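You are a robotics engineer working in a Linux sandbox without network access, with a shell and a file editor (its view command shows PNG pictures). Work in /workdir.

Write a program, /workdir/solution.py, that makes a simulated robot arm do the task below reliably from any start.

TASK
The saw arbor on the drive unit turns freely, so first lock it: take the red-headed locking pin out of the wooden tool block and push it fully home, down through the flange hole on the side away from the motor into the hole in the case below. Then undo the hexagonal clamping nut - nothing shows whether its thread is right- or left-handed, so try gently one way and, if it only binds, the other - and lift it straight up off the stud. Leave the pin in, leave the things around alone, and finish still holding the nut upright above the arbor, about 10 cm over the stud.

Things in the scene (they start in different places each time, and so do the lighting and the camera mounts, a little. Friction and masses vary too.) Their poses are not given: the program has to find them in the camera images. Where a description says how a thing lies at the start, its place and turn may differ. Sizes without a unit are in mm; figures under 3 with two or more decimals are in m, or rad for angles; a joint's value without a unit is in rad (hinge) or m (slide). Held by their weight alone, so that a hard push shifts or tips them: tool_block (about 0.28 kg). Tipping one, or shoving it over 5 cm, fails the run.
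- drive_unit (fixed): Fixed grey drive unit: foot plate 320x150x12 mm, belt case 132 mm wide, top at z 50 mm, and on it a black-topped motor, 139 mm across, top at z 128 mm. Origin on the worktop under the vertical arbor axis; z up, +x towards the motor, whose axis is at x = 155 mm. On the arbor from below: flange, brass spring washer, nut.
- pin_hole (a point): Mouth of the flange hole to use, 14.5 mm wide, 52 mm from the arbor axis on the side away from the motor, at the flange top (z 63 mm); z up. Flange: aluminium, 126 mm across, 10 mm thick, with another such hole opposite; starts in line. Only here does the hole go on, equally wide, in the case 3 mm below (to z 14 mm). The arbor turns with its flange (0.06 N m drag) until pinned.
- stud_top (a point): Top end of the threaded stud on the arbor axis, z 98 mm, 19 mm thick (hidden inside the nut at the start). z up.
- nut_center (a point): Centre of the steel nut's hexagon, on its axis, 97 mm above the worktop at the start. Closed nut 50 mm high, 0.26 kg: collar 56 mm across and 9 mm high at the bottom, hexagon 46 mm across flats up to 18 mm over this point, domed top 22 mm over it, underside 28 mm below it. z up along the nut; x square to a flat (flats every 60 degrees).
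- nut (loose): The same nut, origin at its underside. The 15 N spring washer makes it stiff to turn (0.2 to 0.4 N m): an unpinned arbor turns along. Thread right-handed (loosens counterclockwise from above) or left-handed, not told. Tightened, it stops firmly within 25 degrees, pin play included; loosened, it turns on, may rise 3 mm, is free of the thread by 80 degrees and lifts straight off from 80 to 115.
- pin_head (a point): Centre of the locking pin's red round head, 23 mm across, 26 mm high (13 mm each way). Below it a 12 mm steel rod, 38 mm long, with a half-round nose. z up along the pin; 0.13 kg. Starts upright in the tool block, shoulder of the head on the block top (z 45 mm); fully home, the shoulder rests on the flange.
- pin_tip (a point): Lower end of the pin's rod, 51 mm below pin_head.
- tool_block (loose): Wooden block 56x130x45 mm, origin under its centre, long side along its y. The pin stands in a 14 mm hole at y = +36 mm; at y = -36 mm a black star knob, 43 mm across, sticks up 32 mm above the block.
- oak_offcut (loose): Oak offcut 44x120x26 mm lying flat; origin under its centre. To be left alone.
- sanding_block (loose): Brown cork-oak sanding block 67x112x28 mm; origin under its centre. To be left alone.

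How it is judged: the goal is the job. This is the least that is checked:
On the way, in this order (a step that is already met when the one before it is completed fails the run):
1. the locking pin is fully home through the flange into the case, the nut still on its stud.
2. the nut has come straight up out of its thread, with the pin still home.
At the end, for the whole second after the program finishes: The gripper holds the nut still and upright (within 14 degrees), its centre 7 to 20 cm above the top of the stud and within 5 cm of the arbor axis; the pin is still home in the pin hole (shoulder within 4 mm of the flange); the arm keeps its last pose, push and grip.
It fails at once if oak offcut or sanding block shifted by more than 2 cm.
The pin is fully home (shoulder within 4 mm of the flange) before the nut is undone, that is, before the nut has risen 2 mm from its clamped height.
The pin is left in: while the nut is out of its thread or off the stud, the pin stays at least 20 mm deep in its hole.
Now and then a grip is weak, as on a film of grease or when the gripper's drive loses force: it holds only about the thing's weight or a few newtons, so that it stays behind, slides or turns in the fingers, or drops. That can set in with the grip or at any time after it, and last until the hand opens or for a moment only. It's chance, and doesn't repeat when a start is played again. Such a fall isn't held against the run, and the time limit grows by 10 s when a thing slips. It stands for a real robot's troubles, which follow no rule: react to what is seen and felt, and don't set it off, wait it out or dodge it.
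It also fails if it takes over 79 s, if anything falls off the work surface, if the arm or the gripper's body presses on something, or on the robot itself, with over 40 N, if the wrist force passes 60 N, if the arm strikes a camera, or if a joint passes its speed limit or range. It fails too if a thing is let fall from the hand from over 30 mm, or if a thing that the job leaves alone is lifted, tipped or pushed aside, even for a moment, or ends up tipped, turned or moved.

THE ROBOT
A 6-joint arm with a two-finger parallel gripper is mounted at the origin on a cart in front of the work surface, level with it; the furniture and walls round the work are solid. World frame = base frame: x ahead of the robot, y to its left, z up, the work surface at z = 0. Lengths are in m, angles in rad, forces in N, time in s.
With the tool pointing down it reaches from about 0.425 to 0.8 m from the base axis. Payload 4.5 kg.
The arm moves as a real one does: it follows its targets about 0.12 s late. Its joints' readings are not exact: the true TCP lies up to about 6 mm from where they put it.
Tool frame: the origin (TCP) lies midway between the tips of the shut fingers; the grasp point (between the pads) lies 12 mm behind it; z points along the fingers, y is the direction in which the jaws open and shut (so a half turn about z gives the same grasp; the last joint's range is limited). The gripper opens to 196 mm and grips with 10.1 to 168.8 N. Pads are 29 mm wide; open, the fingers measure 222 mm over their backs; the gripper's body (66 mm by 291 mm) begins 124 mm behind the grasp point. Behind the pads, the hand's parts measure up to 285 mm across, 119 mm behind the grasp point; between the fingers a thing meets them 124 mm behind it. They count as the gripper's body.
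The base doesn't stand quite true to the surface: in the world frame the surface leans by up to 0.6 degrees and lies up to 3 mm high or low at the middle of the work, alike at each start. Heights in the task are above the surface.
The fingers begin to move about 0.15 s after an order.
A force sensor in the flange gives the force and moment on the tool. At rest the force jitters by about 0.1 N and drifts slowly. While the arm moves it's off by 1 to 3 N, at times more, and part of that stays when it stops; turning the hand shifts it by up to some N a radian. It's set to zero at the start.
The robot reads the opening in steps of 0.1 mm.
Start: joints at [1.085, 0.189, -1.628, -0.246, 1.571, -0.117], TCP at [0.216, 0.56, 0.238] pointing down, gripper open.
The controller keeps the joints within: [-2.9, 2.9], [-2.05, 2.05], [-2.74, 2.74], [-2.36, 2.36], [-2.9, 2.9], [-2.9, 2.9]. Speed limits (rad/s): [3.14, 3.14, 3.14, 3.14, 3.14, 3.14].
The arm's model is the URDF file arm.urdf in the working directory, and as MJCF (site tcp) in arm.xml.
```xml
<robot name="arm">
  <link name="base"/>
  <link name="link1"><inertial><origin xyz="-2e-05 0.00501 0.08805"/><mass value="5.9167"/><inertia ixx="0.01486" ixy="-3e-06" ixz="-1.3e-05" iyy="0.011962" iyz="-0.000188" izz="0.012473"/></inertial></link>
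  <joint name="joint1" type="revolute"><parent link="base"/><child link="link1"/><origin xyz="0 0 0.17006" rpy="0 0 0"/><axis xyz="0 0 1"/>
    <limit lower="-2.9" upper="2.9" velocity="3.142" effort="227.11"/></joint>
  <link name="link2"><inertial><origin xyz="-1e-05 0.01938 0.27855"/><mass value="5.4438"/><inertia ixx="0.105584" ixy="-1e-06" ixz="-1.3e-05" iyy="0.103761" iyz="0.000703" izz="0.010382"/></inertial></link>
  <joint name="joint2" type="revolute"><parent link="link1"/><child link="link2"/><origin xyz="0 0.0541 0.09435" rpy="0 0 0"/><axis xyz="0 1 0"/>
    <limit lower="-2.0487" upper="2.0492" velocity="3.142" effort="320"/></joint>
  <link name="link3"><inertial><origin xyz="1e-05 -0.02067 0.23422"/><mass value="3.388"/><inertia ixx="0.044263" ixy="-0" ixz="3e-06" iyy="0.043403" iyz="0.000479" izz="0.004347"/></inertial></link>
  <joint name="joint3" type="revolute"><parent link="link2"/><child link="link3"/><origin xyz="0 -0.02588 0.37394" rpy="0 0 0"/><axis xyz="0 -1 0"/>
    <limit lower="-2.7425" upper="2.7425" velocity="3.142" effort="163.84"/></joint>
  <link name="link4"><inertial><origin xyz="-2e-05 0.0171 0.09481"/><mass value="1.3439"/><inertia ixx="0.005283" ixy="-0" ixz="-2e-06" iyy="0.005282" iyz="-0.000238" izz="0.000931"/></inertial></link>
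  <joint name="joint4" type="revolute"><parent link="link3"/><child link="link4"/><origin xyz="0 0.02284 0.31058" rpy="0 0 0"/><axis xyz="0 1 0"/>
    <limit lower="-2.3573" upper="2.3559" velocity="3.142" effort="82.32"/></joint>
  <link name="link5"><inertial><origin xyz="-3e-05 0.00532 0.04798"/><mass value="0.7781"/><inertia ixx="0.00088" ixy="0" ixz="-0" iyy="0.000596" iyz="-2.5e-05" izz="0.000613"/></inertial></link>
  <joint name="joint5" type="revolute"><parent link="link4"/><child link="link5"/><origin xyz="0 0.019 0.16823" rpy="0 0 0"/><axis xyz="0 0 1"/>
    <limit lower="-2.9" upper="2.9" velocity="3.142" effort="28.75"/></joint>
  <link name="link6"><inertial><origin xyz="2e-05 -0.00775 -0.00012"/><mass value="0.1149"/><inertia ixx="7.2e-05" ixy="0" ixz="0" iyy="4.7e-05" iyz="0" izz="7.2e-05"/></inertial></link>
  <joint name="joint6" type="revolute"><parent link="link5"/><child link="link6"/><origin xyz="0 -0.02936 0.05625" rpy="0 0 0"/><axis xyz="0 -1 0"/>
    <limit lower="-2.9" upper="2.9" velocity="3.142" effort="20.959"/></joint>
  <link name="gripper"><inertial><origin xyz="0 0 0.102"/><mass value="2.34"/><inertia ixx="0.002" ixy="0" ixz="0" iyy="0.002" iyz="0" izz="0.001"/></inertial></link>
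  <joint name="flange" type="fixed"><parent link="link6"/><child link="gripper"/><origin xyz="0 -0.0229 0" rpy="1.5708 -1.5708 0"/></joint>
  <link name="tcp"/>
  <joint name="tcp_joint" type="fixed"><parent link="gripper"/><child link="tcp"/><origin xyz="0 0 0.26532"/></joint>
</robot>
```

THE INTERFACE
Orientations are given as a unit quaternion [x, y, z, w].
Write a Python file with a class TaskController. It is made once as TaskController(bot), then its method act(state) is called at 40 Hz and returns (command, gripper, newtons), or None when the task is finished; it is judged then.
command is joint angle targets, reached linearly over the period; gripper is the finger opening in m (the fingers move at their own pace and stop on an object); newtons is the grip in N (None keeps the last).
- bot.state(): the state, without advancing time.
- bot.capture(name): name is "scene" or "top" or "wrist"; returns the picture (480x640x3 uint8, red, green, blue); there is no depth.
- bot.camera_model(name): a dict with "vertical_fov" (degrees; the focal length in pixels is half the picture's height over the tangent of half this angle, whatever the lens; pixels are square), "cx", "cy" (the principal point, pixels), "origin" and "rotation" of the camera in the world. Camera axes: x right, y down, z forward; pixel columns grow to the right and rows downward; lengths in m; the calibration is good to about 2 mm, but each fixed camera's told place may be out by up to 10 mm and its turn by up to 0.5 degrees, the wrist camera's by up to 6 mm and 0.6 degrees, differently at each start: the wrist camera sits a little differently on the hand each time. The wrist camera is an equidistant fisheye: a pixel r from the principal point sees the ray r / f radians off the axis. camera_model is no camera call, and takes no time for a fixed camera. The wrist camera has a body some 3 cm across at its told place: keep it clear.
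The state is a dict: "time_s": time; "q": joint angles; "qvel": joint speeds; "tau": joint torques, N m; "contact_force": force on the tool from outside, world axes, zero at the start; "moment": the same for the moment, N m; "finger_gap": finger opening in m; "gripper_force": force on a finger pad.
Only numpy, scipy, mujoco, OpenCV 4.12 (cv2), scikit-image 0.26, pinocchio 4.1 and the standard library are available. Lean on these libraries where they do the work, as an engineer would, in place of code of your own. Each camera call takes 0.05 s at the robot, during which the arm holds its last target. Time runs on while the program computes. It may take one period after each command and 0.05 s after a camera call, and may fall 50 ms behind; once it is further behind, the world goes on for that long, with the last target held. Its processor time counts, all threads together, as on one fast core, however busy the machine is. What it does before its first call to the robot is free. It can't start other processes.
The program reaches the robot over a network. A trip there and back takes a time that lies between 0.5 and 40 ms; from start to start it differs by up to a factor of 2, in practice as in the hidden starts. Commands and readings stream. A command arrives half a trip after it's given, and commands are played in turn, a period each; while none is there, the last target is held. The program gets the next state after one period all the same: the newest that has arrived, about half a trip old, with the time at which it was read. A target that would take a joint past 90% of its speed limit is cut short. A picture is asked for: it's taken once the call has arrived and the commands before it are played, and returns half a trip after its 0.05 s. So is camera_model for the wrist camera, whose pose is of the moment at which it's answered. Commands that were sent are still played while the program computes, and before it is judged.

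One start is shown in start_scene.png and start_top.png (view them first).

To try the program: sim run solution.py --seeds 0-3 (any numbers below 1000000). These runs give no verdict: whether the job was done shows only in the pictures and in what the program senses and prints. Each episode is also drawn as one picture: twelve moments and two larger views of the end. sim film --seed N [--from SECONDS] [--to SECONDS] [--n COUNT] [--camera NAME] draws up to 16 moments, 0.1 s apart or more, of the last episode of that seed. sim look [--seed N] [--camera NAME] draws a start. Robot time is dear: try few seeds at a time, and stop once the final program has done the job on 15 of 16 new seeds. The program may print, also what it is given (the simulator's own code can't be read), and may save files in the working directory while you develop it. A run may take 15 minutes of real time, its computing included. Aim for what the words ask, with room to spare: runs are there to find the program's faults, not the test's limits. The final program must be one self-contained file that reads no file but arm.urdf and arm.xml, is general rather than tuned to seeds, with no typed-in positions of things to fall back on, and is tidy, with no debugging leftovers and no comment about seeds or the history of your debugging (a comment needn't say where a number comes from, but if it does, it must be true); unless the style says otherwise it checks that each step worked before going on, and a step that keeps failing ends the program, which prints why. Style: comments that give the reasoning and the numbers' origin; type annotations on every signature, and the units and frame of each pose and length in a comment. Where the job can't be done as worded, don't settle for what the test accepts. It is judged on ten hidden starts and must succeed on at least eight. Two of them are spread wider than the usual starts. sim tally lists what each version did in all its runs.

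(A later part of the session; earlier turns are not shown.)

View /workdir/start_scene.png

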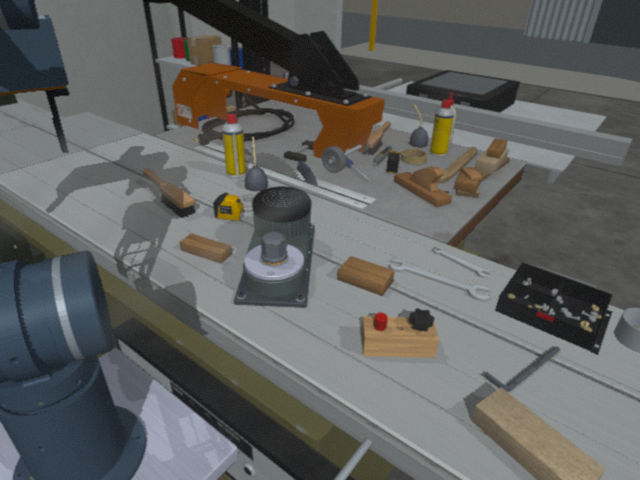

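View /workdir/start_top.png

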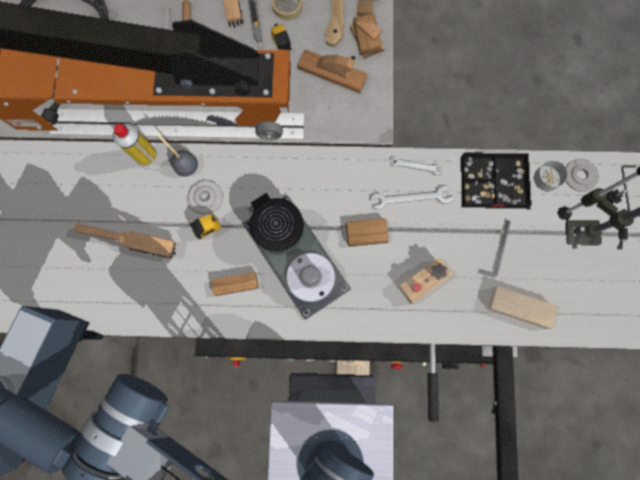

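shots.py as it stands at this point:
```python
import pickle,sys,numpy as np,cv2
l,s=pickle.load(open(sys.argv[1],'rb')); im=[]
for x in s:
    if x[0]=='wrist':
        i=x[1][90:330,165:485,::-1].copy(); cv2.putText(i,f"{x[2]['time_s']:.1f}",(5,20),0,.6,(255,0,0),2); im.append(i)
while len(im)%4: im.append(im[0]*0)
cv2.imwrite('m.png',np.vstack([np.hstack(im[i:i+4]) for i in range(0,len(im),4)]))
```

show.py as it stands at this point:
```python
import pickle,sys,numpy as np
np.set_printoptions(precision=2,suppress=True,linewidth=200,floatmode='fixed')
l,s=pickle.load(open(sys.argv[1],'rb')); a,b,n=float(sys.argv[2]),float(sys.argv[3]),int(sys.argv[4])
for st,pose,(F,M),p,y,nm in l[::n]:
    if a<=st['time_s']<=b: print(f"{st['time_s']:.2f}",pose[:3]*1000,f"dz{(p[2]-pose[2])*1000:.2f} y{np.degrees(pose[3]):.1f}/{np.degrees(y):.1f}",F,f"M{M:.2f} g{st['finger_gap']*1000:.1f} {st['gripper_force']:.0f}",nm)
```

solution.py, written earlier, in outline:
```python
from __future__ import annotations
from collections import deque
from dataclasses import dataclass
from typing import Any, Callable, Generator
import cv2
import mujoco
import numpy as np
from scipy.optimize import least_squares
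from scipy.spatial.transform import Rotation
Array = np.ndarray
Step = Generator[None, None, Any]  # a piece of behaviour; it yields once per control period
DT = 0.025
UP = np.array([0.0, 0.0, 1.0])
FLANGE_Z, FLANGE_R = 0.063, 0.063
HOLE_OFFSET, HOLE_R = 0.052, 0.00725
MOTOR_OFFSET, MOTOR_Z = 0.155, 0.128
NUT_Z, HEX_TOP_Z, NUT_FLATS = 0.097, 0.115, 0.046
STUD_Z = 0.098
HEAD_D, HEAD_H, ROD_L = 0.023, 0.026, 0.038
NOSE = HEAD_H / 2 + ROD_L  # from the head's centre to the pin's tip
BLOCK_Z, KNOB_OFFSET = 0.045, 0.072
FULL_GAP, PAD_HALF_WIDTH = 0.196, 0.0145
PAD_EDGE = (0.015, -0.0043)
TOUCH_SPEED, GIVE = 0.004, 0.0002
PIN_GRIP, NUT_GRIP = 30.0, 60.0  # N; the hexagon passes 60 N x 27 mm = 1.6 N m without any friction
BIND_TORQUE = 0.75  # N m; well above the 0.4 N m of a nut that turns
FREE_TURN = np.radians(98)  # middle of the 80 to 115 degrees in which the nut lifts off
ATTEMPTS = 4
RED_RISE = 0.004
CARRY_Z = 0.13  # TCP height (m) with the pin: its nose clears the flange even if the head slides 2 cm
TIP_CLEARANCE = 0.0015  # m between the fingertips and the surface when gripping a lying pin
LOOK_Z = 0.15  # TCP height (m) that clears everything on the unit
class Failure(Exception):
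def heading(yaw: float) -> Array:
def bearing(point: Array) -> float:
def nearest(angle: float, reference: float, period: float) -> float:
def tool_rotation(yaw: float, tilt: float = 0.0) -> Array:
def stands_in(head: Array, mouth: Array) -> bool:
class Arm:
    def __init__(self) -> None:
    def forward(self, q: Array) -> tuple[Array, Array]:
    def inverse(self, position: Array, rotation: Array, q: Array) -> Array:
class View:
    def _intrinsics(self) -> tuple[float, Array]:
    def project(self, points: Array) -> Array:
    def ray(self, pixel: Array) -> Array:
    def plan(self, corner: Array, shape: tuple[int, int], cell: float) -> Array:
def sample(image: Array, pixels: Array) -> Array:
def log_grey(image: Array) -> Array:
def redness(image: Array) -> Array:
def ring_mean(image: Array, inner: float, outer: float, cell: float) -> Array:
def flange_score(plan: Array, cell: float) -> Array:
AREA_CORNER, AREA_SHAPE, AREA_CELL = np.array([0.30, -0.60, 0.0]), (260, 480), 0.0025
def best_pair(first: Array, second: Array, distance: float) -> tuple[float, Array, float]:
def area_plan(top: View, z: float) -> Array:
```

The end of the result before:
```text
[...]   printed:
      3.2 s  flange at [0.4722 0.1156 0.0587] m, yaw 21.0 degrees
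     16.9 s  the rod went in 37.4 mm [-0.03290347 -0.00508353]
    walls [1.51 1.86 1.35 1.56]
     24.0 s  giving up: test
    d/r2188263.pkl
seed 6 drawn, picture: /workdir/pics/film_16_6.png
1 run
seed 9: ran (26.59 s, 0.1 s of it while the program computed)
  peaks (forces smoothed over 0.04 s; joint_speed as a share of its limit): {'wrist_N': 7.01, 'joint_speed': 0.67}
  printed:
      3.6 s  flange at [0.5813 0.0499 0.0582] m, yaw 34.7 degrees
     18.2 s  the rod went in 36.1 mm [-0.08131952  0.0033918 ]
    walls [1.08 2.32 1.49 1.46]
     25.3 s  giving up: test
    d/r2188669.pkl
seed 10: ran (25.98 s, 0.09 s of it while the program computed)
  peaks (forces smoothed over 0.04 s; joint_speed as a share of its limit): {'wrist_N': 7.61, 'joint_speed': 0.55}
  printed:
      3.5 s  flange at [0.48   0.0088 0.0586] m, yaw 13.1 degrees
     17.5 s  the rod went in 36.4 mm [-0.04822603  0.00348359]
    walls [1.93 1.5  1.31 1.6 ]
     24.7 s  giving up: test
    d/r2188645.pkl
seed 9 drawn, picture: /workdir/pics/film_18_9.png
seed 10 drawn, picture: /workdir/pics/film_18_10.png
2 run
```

```bash
cd /workdir; cat > inj_pin.py <<'E'
class TaskController(TaskController):
    dropped=False
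    def carry(s,p,yaw):
        k=0; n=int(14+(s.flange[0]*1e4)%16)
        for _ in super().carry(p,yaw):
            k+=1
            if k==n and not s.dropped: s.gap=.026; s.dropped=True; print('drop',n)
            yield
E
cat dev.py inj_pin.py > f1.py; sim run f1.py --seeds 11-14
```

```text
seed 11: stopped at 79.00 s: out of time (79.0 s, 0.1 s of it while the program computed)
  peaks (forces smoothed over 0.04 s; joint_speed as a share of its limit): {'wrist_N': 25.22, 'joint_speed': 0.67}
  printed:
      3.5 s  flange at [0.5457 0.0122 0.0582] m, yaw 8.4 degrees
    drop 14
      9.5 s  the pin slipped in the fingers
     13.4 s  the pin's head is at [ 0.474  -0.1802  0.0106] m
     13.4 s  the pin lies with its nose at 250 degrees
     30.6 s  touch -3.6
     42.9 s  touch 0.3
     51.5 s  the rod went in 24.0 mm [0.02810715 0.02584198]
     56.0 s  the pin's head is at [ 0.442  -0.2864  0.0584] m
     72.6 s  the rod went in 37.4 mm [-0.04711781  0.00140629]
     76.5 s  the pin's shoulder is 0.7 mm above the flange
     77.2 s  flat 0.6 turned 0.0
seed 12: ran (89.96 s, 0.18 s of it while the program computed)
  peaks (forces smoothed over 0.04 s; joint_speed as a share of its limit): {'wrist_N': 24.25, 'joint_speed': 0.53}
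  printed:
      3.3 s  flange at [0.5641 0.1236 0.0594] m, yaw 13.7 degrees
    drop 23
     10.0 s  the pin slipped in the fingers
     14.2 s  the pin's head is at [ 0.4955 -0.0618  0.0126] m
     14.2 s  the pin lies with its nose at 260 degrees
     31.7 s  touch -5.0
     43.5 s  touch -0.5
     52.2 s  the rod went in 24.0 mm [-0.00095961  0.00758769]
     56.8 s  the pin's head is at [ 0.4722 -0.2215  0.0577] m
     72.6 s  the rod went in 37.0 mm [-0.06591985  0.0025575 ]
     76.7 s  the pin's shoulder is -0.1 mm above the flange
     77.4 s  flat -0.7 turned 0.0
     81.7 s  the nut binds after 17 degrees
     88.6 s  done: the pin is home and the nut is held above the stud
    d/r2189941.pkl
seed 13: stopped at 33.99 s: the arm or the gripper's body pressed on something with over 40 N (gripper body/arm wrist3 on guard_carrier_c0) (33.99 s, 0.1 s of it while the program computed)
  peaks (forces smoothed over 0.04 s; joint_speed as a share of its limit): {'wrist_N': 41.43, 'joint_speed': 0.51}
  printed:
      3.3 s  flange at [0.5838 0.1483 0.0594] m, yaw 16.7 degrees
    drop 28
      9.9 s  the pin slipped in the fingers
     14.5 s  the pin's head is at [0.5654 0.0227 0.0137] m
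     14.5 s  the pin lies with its nose at 102 degrees
     28.6 s  touch -6.0
seed 14: ran (13.33 s, 0.1 s of it while the program computed)
  peaks (forces smoothed over 0.04 s; joint_speed as a share of its limit): {'wrist_N': 5.31, 'joint_speed': 0.66}
  printed:
      3.4 s  flange at [0.5533 0.0506 0.0595] m, yaw 13.8 degrees
    drop 26
      9.9 s  the pin slipped in the fingers
     12.0 s  giving up: the pin is not to be seen
    d/r2189030.pkl
seed 11 drawn, picture: /workdir/pics/film_22_11.png
seed 12 drawn, picture: /workdir/pics/film_22_12.png
seed 13 drawn, picture: /workdir/pics/film_22_13.png
seed 14 drawn, picture: /workdir/pics/film_22_14.png
4 run
```

```bash
cd /workdir; cat > phases.py <<'E'
import pickle,sys
l,s=pickle.load(open(sys.argv[1],'rb')); last=None
for st,pose,_,p,y,nm in l:
    nm=nm.replace('/follow','').replace('lock_arbor/','').replace('while_true/','')
    if nm!=last: print(f"{st['time_s']:.1f} {nm} z={p[2]*1000:.1f}",end=' | '); last=nm
E
python3 phases.py d/r2189941.pkl; python3 shots.py d/r2189941.pkl; sim film --seed 12 --from 14 --to 54 --n 16 --camera scene; python3 -c "
import pickle,cv2
cv2.imwrite('m0.png',pickle.load(open('d/r2189030.pkl','rb'))[1][-1][1][...,::-1])"
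```

View /workdir/pics/film_22_13.png

View /workdir/pics/film_22_14.png

View /workdir/m.png

```text
0.0 survey_unit/move z=237.7 | 1.7 survey_unit/settle z=200.3 | 1.9 survey_unit/move z=200.1 | 2.6 survey_unit/settle z=108.0 | 3.0 survey_unit/tare/wait z=102.3 | 3.3 survey_unit/move_z/move z=102.0 | 3.8 sight_head/move z=138.1 | 5.7 sight_head/settle z=146.6 | 5.9 transfer_pin/draw_pin/move z=146.5 | 6.1 transfer_pin/draw_pin/move_z/move z=146.5 | 6.9 transfer_pin/draw_pin/settle z=52.6 | 7.1 transfer_pin/draw_pin/tare/wait z=48.9 | 7.4 transfer_pin/draw_pin/fingers z=48.6 | 7.8 transfer_pin/draw_pin/while_true z=48.5 | 8.3 transfer_pin/draw_pin/wait z=65.7 | 8.4 transfer_pin/draw_pin/move_z/move z=68.0 | 9.2 transfer_pin/while_true z=124.0 | 10.0 transfer_pin/fingers z=126.5 | 10.5 search_head/move_z/move z=126.5 | 10.8 search_head/move z=139.8 | 12.0 search_head/settle z=245.0 | 12.2 search_head/move z=246.1 | 12.9 search_head/settle z=153.4 | 13.4 search_head/move z=146.9 | 14.0 search_head/settle z=146.2 | 14.2 stand_pin_up/pick_lying/move z=146.3 | 18.3 stand_pin_up/pick_lying/touch_down/move_z/move z=146.3 | 19.1 stand_pin_up/pick_lying/touch_down/settle z=29.5 | 19.5 stand_pin_up/pick_lying/touch_down/tare/wait z=24.6 | 19.7 stand_pin_up/pick_lying/touch_down/press z=24.3 | 31.7 stand_pin_up/pick_lying/move_z/move z=-3.9 | 32.0 stand_pin_up/pick_lying/fingers z=-3.7 | 32.3 stand_pin_up/move_z/move z=-2.7 | 33.3 stand_pin_up/while_true z=146.2 | 34.7 stand_pin_up/touch_down/move_z/move z=149.2 | 34.9 stand_pin_up/touch_down/settle z=148.1 | 35.0 stand_pin_up/touch_down/tare/wait z=146.9 | 35.3 stand_pin_up/touch_down/press z=146.6 | 37.4 stand_pin_up/fingers z=128.7 | 37.9 stand_pin_up/move_z/move z=127.6 | 38.2 stand_pin_up/pick_lying/move z=147.0 | 39.2 stand_pin_up/pick_lying/touch_down/move_z/move z=154.3 | 39.5 stand_pin_up/pick_lying/touch_down/settle z=156.2 | 39.7 stand_pin_up/pick_lying/touch_down/tare/wait z=157.2 | 40.0 stand_pin_up/pick_lying/touch_down/press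 z=157.5 | 43.5 stand_pin_up/pick_lying/move_z/move z=134.2 | 43.7 stand_pin_up/pick_lying/fingers z=134.2 | 44.1 stand_pin_up/move_z/move z=134.5 | 44.4 stand_pin_up/while_true z=147.2 | 46.5 stand_pin_up/push_in/while_true z=204.7 | 52.2 stand_pin_up/fingers z=58.1 | 52.7 stand_pin_up/move_z/move z=58.4 | 53.3 search_head/move_z/move z=140.0 | 53.5 search_head/move z=146.0 | 54.5 search_head/settle z=244.3 | 54.8 search_head/move z=246.1 | 55.5 search_head/settle z=152.4 | 55.9 search_head/move z=146.9 | 56.6 search_head/settle z=146.1 | 56.8 sight_head/move z=146.3 | 60.0 sight_head/settle z=146.2 | 60.1 transfer_pin/draw_pin/move z=146.3 | 60.3 transfer_pin/draw_pin/move_z/move z=146.4 | 61.1 transfer_pin/draw_pin/settle z=53.2 | 61.4 transfer_pin/draw_pin/tare/wait z=48.9 | 61.7 transfer_pin/draw_pin/fingers z=48.6 | 62.1 transfer_pin/draw_pin/while_true z=48.5 | 62.6 transfer_pin/draw_pin/wait z=65.7 | 62.7 transfer_pin/draw_pin/move_z/move z=67.9 | 63.5 transfer_pin/while_true z=124.0 | 65.5 transfer_pin/push_in/while_true z=126.7 | 72.6 transfer_pin/fingers z=67.9 | 73.0 seat_pin/move z=67.7 | 73.3 seat_pin/move_z/move z=83.3 | 73.6 seat_pin/fingers z=90.1 | 74.1 seat_pin/tare/wait z=90.4 | 74.4 seat_pin/press z=90.4 | 76.2 seat_pin/move_z/move z=85.3 | 76.7 remove_nut/move z=137.9 | 77.2 remove_nut/settle z=146.4 | 77.4 remove_nut/grip_nut/move z=146.3 | 78.2 remove_nut/grip_nut/move_z/move z=146.5 | 78.8 remove_nut/grip_nut/settle z=94.0 | 79.0 remove_nut/grip_nut/tare/wait z=91.8 | 79.3 remove_nut/grip_nut/fingers z=91.6 | 80.0 remove_nut/turn_nut z=91.5 | 85.8 remove_nut/lift_nut/while_true z=93.6 | 88.6  z=205.5 | picture: /workdir/pics/part_1_12.png
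```

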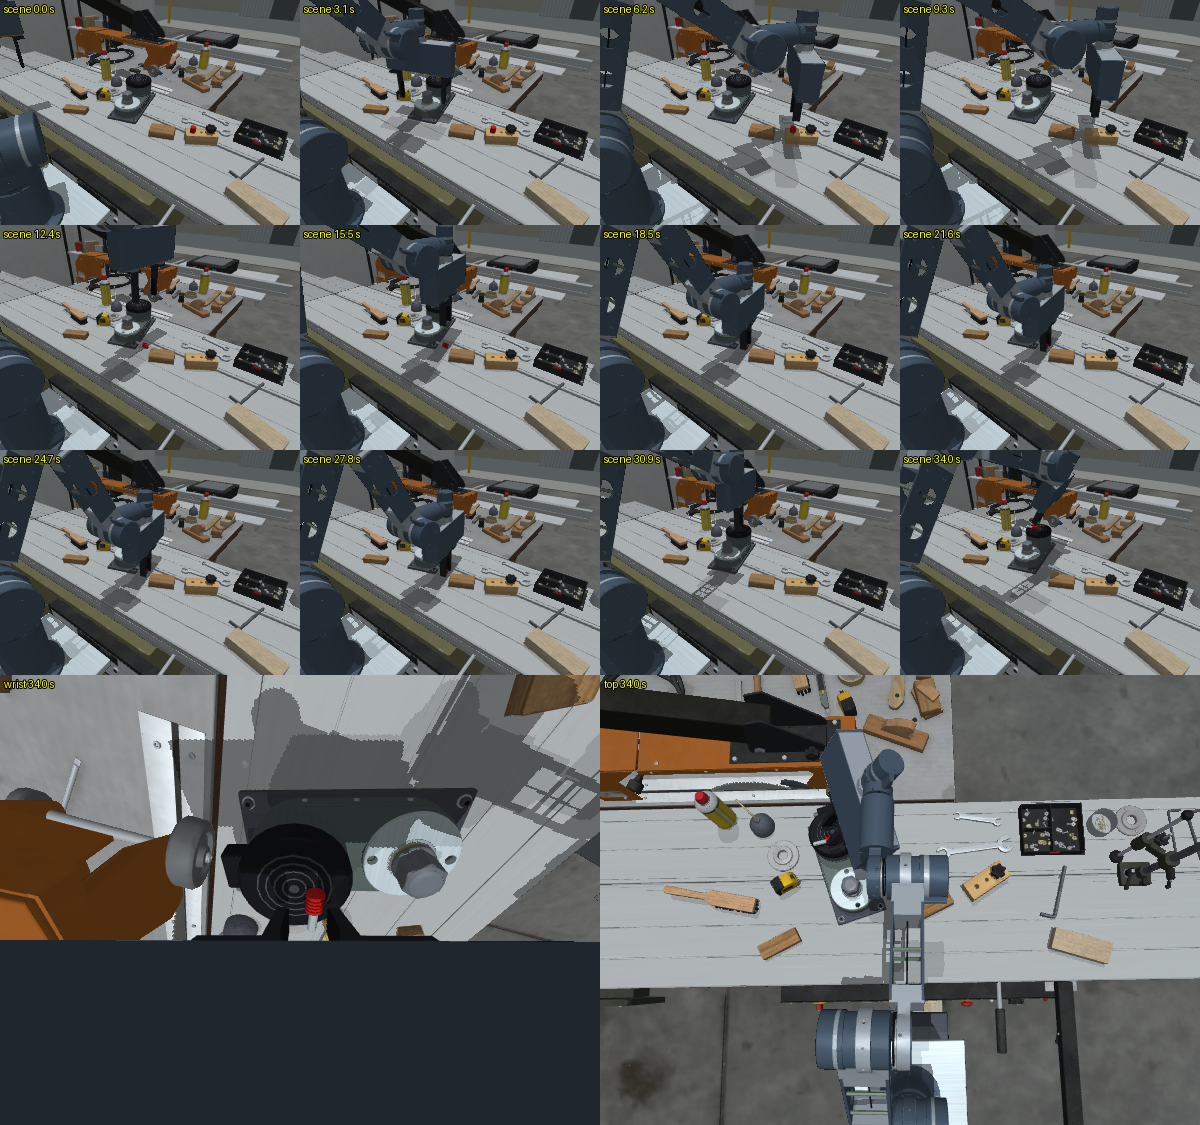

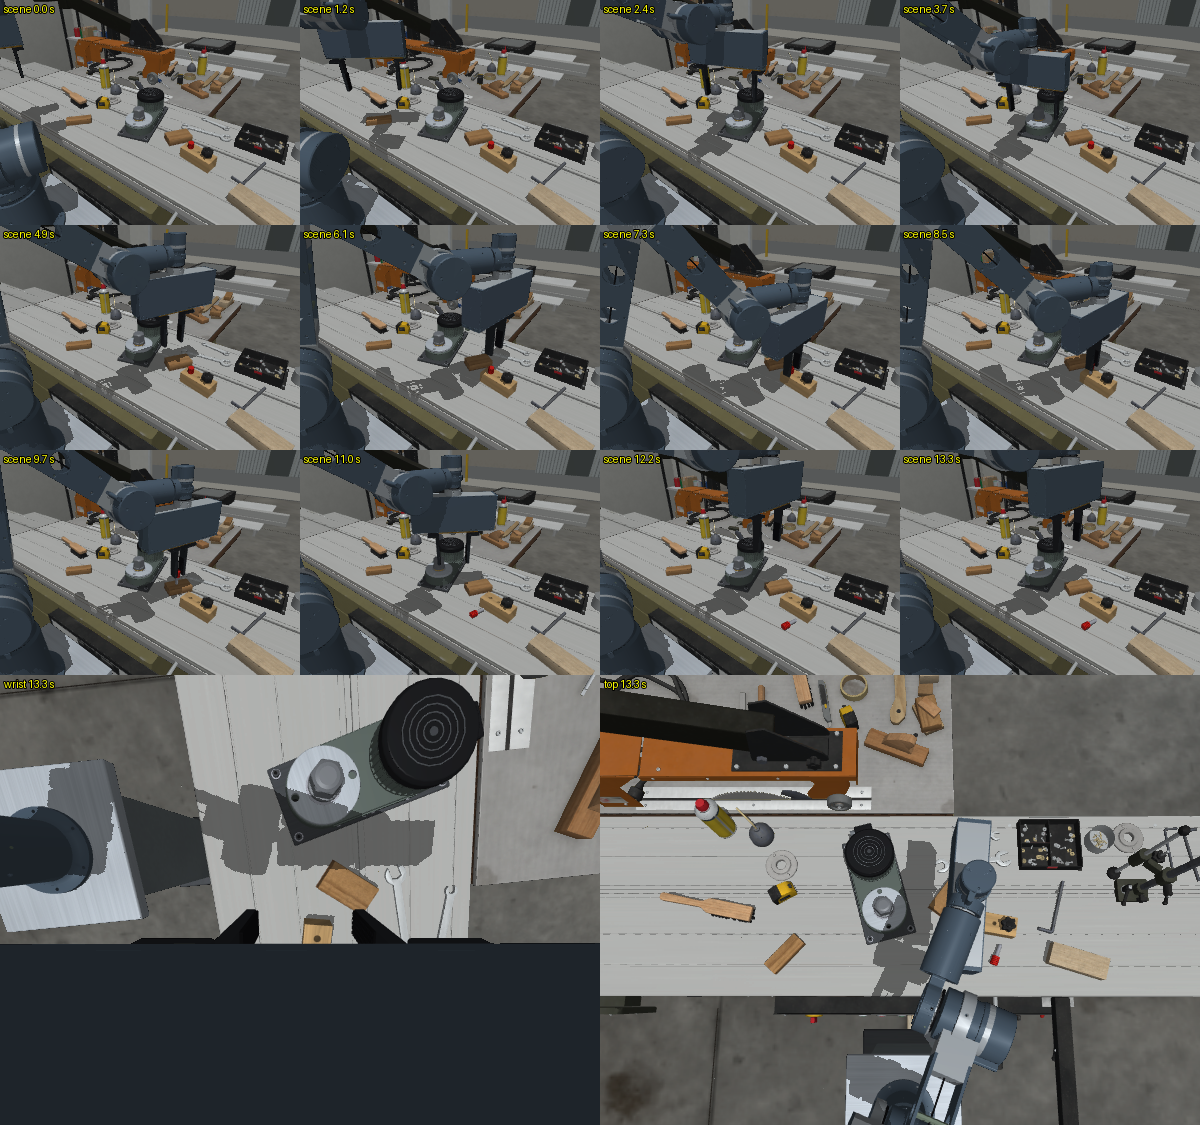

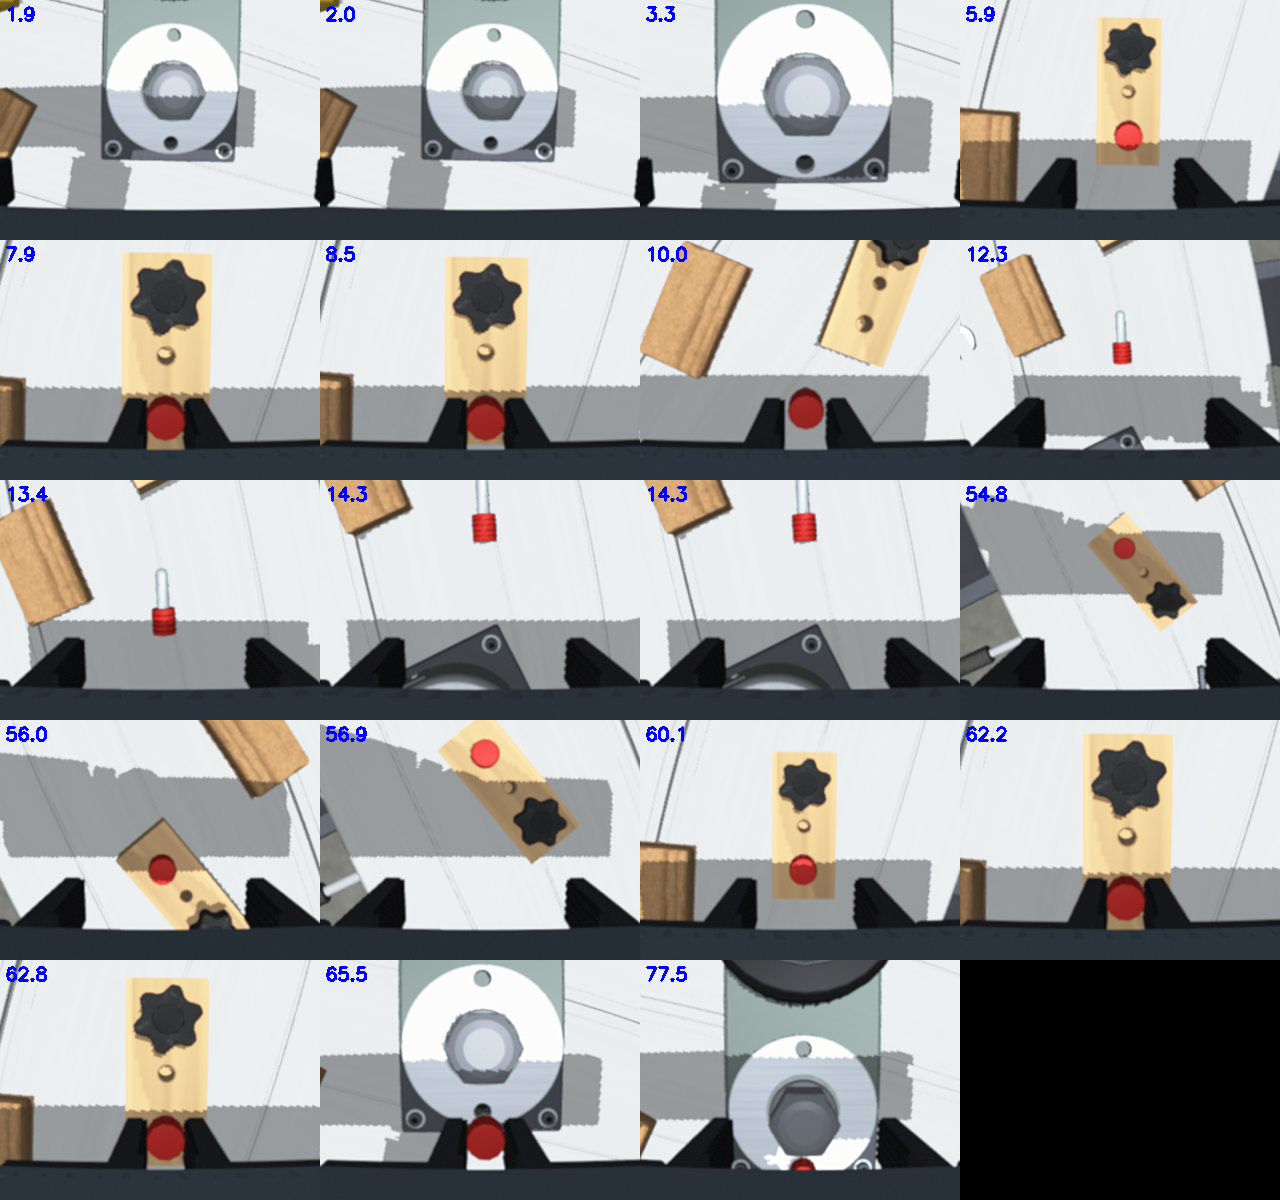

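```bash
cd /workdir; python3 show.py d/r2189941.pkl 19.5 32 16; cat > t6.py <<'E'
from solution import *
import solution,pickle,glob
np.set_printoptions(precision=1,suppress=True,linewidth=200)
A=Arm()
for f in sorted(glob.glob('d/r*.pkl'))[1:]:
    l,s=pickle.load(open(f,'rb')); out=[]
    for n,im,st,m,lens,fl,y in s[2:4]:
        p,R=A.forward(st['q']); v=View(im,lens,p+R@m[0],R@m[1],True)
        c,y=fit_flange(v,fl,y)
        rim=np.array([heading(a) for a in np.linspace(0,2*np.pi,24,endpoint=False)]); hs=[]
        for side in(-1,1):
            h=c+side*.052*heading(y); sg=v.origin-h; e=rim[rim@sg>-.04*np.linalg.norm(sg)]
            def ol(x): P=np.r_[x[:2],h[2]]+(x[2])*e+0*x[3]; return v.project(P),v.project(P+1e-4*e)
            x,sh=fit_outline(im,ol,np.r_[h[:2],.00725,0],(2,2)); hs.append(x)
        out+=[c[2]*1000,np.linalg.norm(hs[0][:2]-hs[1][:2])*1000,hs[0][2]*1000,hs[1][2]*1000]
    print(m[0]*1000,np.array(out))
E
python3 t6.py
```

```text
19.52 [495.45 -61.78  24.13] dz0.44 y80.0/80.0 [-0.34  0.27 -0.07] M-0.07 g40.1 0 lock_arbor/stand_pin_up/pick_lying/touch_down/tare/wait
19.92 [495.45 -61.78  21.13] dz2.05 y80.0/80.0 [ 0.26  0.11 -0.14] M-0.01 g40.1 0 lock_arbor/stand_pin_up/pick_lying/touch_down/press
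20.32 [495.45 -61.78  15.13] dz2.05 y80.0/80.0 [ 0.76 -0.16  0.08] M-0.00 g40.1 0 lock_arbor/stand_pin_up/pick_lying/touch_down/press
20.72 [495.45 -61.78   9.13] dz2.07 y80.0/80.0 [-0.02 -0.14 -0.16] M-0.00 g40.1 0 lock_arbor/stand_pin_up/pick_lying/touch_down/press
21.12 [495.45 -61.78   7.53] dz0.58 y80.0/80.0 [ 0.08 -0.19 -0.08] M0.02 g40.1 0 lock_arbor/stand_pin_up/pick_lying/touch_down/press
21.52 [495.45 -61.78   5.93] dz0.56 y80.0/80.0 [ 0.25 -0.24 -0.34] M0.02 g40.1 0 lock_arbor/stand_pin_up/pick_lying/touch_down/press
21.92 [495.45 -61.78   4.33] dz0.55 y80.0/80.0 [ 0.04 -0.17 -0.22] M0.01 g40.1 0 lock_arbor/stand_pin_up/pick_lying/touch_down/press
22.32 [495.45 -61.78   2.73] dz0.55 y80.0/80.0 [-0.01 -0.28 -0.19] M-0.00 g40.1 0 lock_arbor/stand_pin_up/pick_lying/touch_down/press
22.72 [495.45 -61.78   1.13] dz0.55 y80.0/80.0 [ 0.08 -0.38 -0.40] M0.01 g40.1 0 lock_arbor/stand_pin_up/pick_lying/touch_down/press
23.12 [495.45 -61.78  -0.47] dz0.55 y80.0/80.0 [-0.23 -0.32 -0.12] M0.02 g40.1 0 lock_arbor/stand_pin_up/pick_lying/touch_down/press
23.52 [495.45 -61.78  -2.07] dz0.55 y80.0/80.0 [-0.15 -0.56 -0.28] M0.02 g40.1 0 lock_arbor/stand_pin_up/pick_lying/touch_down/press
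23.92 [495.45 -61.78  -3.67] dz0.55 y80.0/80.0 [ 0.25 -0.07 -0.27] M0.00 g40.1 0 lock_arbor/stand_pin_up/pick_lying/touch_down/press
24.32 [495.45 -61.78  -4.12] dz0.17 y80.0/80.0 [-9.91  1.12 17.00] M0.06 g40.1 9 lock_arbor/stand_pin_up/pick_lying/touch_down/press
24.72 [495.45 -61.78  -3.38] dz-0.53 y80.0/80.0 [ 0.04 -1.29  6.01] M0.03 g40.1 2 lock_arbor/stand_pin_up/pick_lying/touch_down/press
25.12 [495.45 -61.78  -4.60] dz0.70 y80.0/80.0 [ 1.40 -0.56  1.28] M-0.01 g39.9 1 lock_arbor/stand_pin_up/pick_lying/touch_down/press
25.52 [495.45 -61.78  -3.87] dz-0.09 y80.0/80.0 [-11.53   1.40  17.80] M0.05 g40.2 9 lock_arbor/stand_pin_up/pick_lying/touch_down/press
25.92 [495.45 -61.78  -4.00] dz0.10 y80.0/80.0 [ 1.13 -1.01  1.44] M0.02 g39.9 1 lock_arbor/stand_pin_up/pick_lying/touch_down/press
26.32 [495.45 -61.78  -4.29] dz0.33 y80.0/80.0 [-11.91   1.64  17.52] M0.06 g40.2 9 lock_arbor/stand_pin_up/pick_lying/touch_down/press
26.72 [495.45 -61.78  -3.60] dz-0.31 y80.0/80.0 [-0.88 -0.83  4.23] M0.04 g40.1 2 lock_arbor/stand_pin_up/pick_lying/touch_down/press
27.12 [495.45 -61.78  -4.73] dz0.77 y80.0/80.0 [-5.67  0.82  7.42] M0.04 g40.1 7 lock_arbor/stand_pin_up/pick_lying/touch_down/press
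27.52 [495.45 -61.78  -3.75] dz-0.20 y80.0/80.0 [-10.50   2.12  16.57] M0.02 g40.1 8 lock_arbor/stand_pin_up/pick_lying/touch_down/press
27.92 [495.45 -61.78  -4.35] dz0.44 y80.0/80.0 [-0.14 -0.25  1.61] M0.01 g40.1 1 lock_arbor/stand_pin_up/pick_lying/touch_down/press
28.32 [495.45 -61.78  -4.14] dz0.18 y80.0/80.0 [-12.51   2.79  17.58] M0.02 g40.2 9 lock_arbor/stand_pin_up/pick_lying/touch_down/press
28.72 [495.45 -61.78  -3.76] dz-0.14 y80.0/80.0 [-0.46 -0.29  2.30] M0.02 g40.1 1 lock_arbor/stand_pin_up/pick_lying/touch_down/press
29.12 [495.45 -61.78  -4.64] dz0.68 y80.0/80.0 [-13.95   3.13  19.92] M0.02 g40.2 10 lock_arbor/stand_pin_up/pick_lying/touch_down/press
29.52 [495.45 -61.78  -3.68] dz-0.23 y80.0/80.0 [-3.47  0.37  6.89] M0.02 g40.1 3 lock_arbor/stand_pin_up/pick_lying/touch_down/press
29.92 [495.45 -61.78  -4.81] dz0.88 y80.0/80.0 [-2.55  0.38  3.06] M0.01 g40.1 4 lock_arbor/stand_pin_up/pick_lying/touch_down/press
30.32 [495.45 -61.78  -3.91] dz-0.04 y80.0/80.0 [-11.78   2.69  17.27] M0.02 g40.2 9 lock_arbor/stand_pin_up/pick_lying/touch_down/press
30.72 [495.45 -61.78  -4.33] dz0.43 y80.0/80.0 [ 0.19 -0.24  1.64] M0.01 g40.1 1 lock_arbor/stand_pin_up/pick_lying/touch_down/press
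31.12 [495.45 -61.78  -4.27] dz0.31 y80.0/80.0 [-12.38   2.63  17.71] M0.02 g40.2 9 lock_arbor/stand_pin_up/pick_lying/touch_down/press
31.52 [495.45 -61.78  -3.73] dz-0.17 y80.0/80.0 [-0.23 -0.34  2.63] M0.02 g40.1 1 lock_arbor/stand_pin_up/pick_lying/touch_down/press
31.92 [495.45 -61.78  -2.42] dz-1.45 y80.0/80.0 [-2.93  0.28  3.24] M0.03 g40.1 0 lock_arbor/stand_pin_up/pick_lying/move_z/move/follow
[  73.6   -0.8 -247.2] [ 57.2 104.8   7.1   7.   58.6 104.7   7.1   7.1]
[  74.5   -5.7 -246.5] [ 58.  104.6   7.1   6.9  58.7 104.6   7.    7.1]
[  75.3   -7.2 -249. ] [ 58.2 104.9   7.2   7.1  58.9 104.7   7.1   7.1]
[  71.8   -6.5 -243.7] [ 57.7 105.1   7.2   7.3  58.7 105.2   7.2   7.3]
[  71.1   -4.7 -245.2] [ 58.5 104.7   7.1   6.7  58.9 104.8   7.    6.9]
[  69.8   -4.8 -252.1] [ 57.5 104.9   7.2   7.1  58.1 105.    7.2   7.2]
[  66.5   -7.1 -249.9] [ 56.8 105.1   7.    7.1  57.7 105.2   7.2   7.1]
[  72.5   -4.3 -246.5] [ 58.5 104.7   7.2   6.9  59.1 104.7   7.1   7.1]
[  70.9   -3.  -246.4] [ 57.4 105.1   7.2   7.   58.7 104.8   7.    7. ]
[  70.3   -8.  -246.4] [ 57.4 105.    7.1   7.1  58.2 105.2   7.2   7.2]
[  71.8   -6.5 -243.7] [ 57.7 105.1   7.2   7.3  58.7 105.2   7.2   7.3]
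[  74.1   -0.5 -251. ] [ 58.1 104.6   6.8   6.8  58.6 104.7   7.1   6.9]
[  70.3   -8.  -246.3] [ 57.4 105.    7.1   7.1  58.2 105.3   7.3   7.2]
[  73.3   -6.1 -247.2] [ 58.6 104.6   6.8   7.2  59.5 104.6   6.9   7.2]
[  69.4   -4.3 -243.7] [ 58.9 104.6   7.1   6.8  59.4 104.7   7.2   6.9]
```

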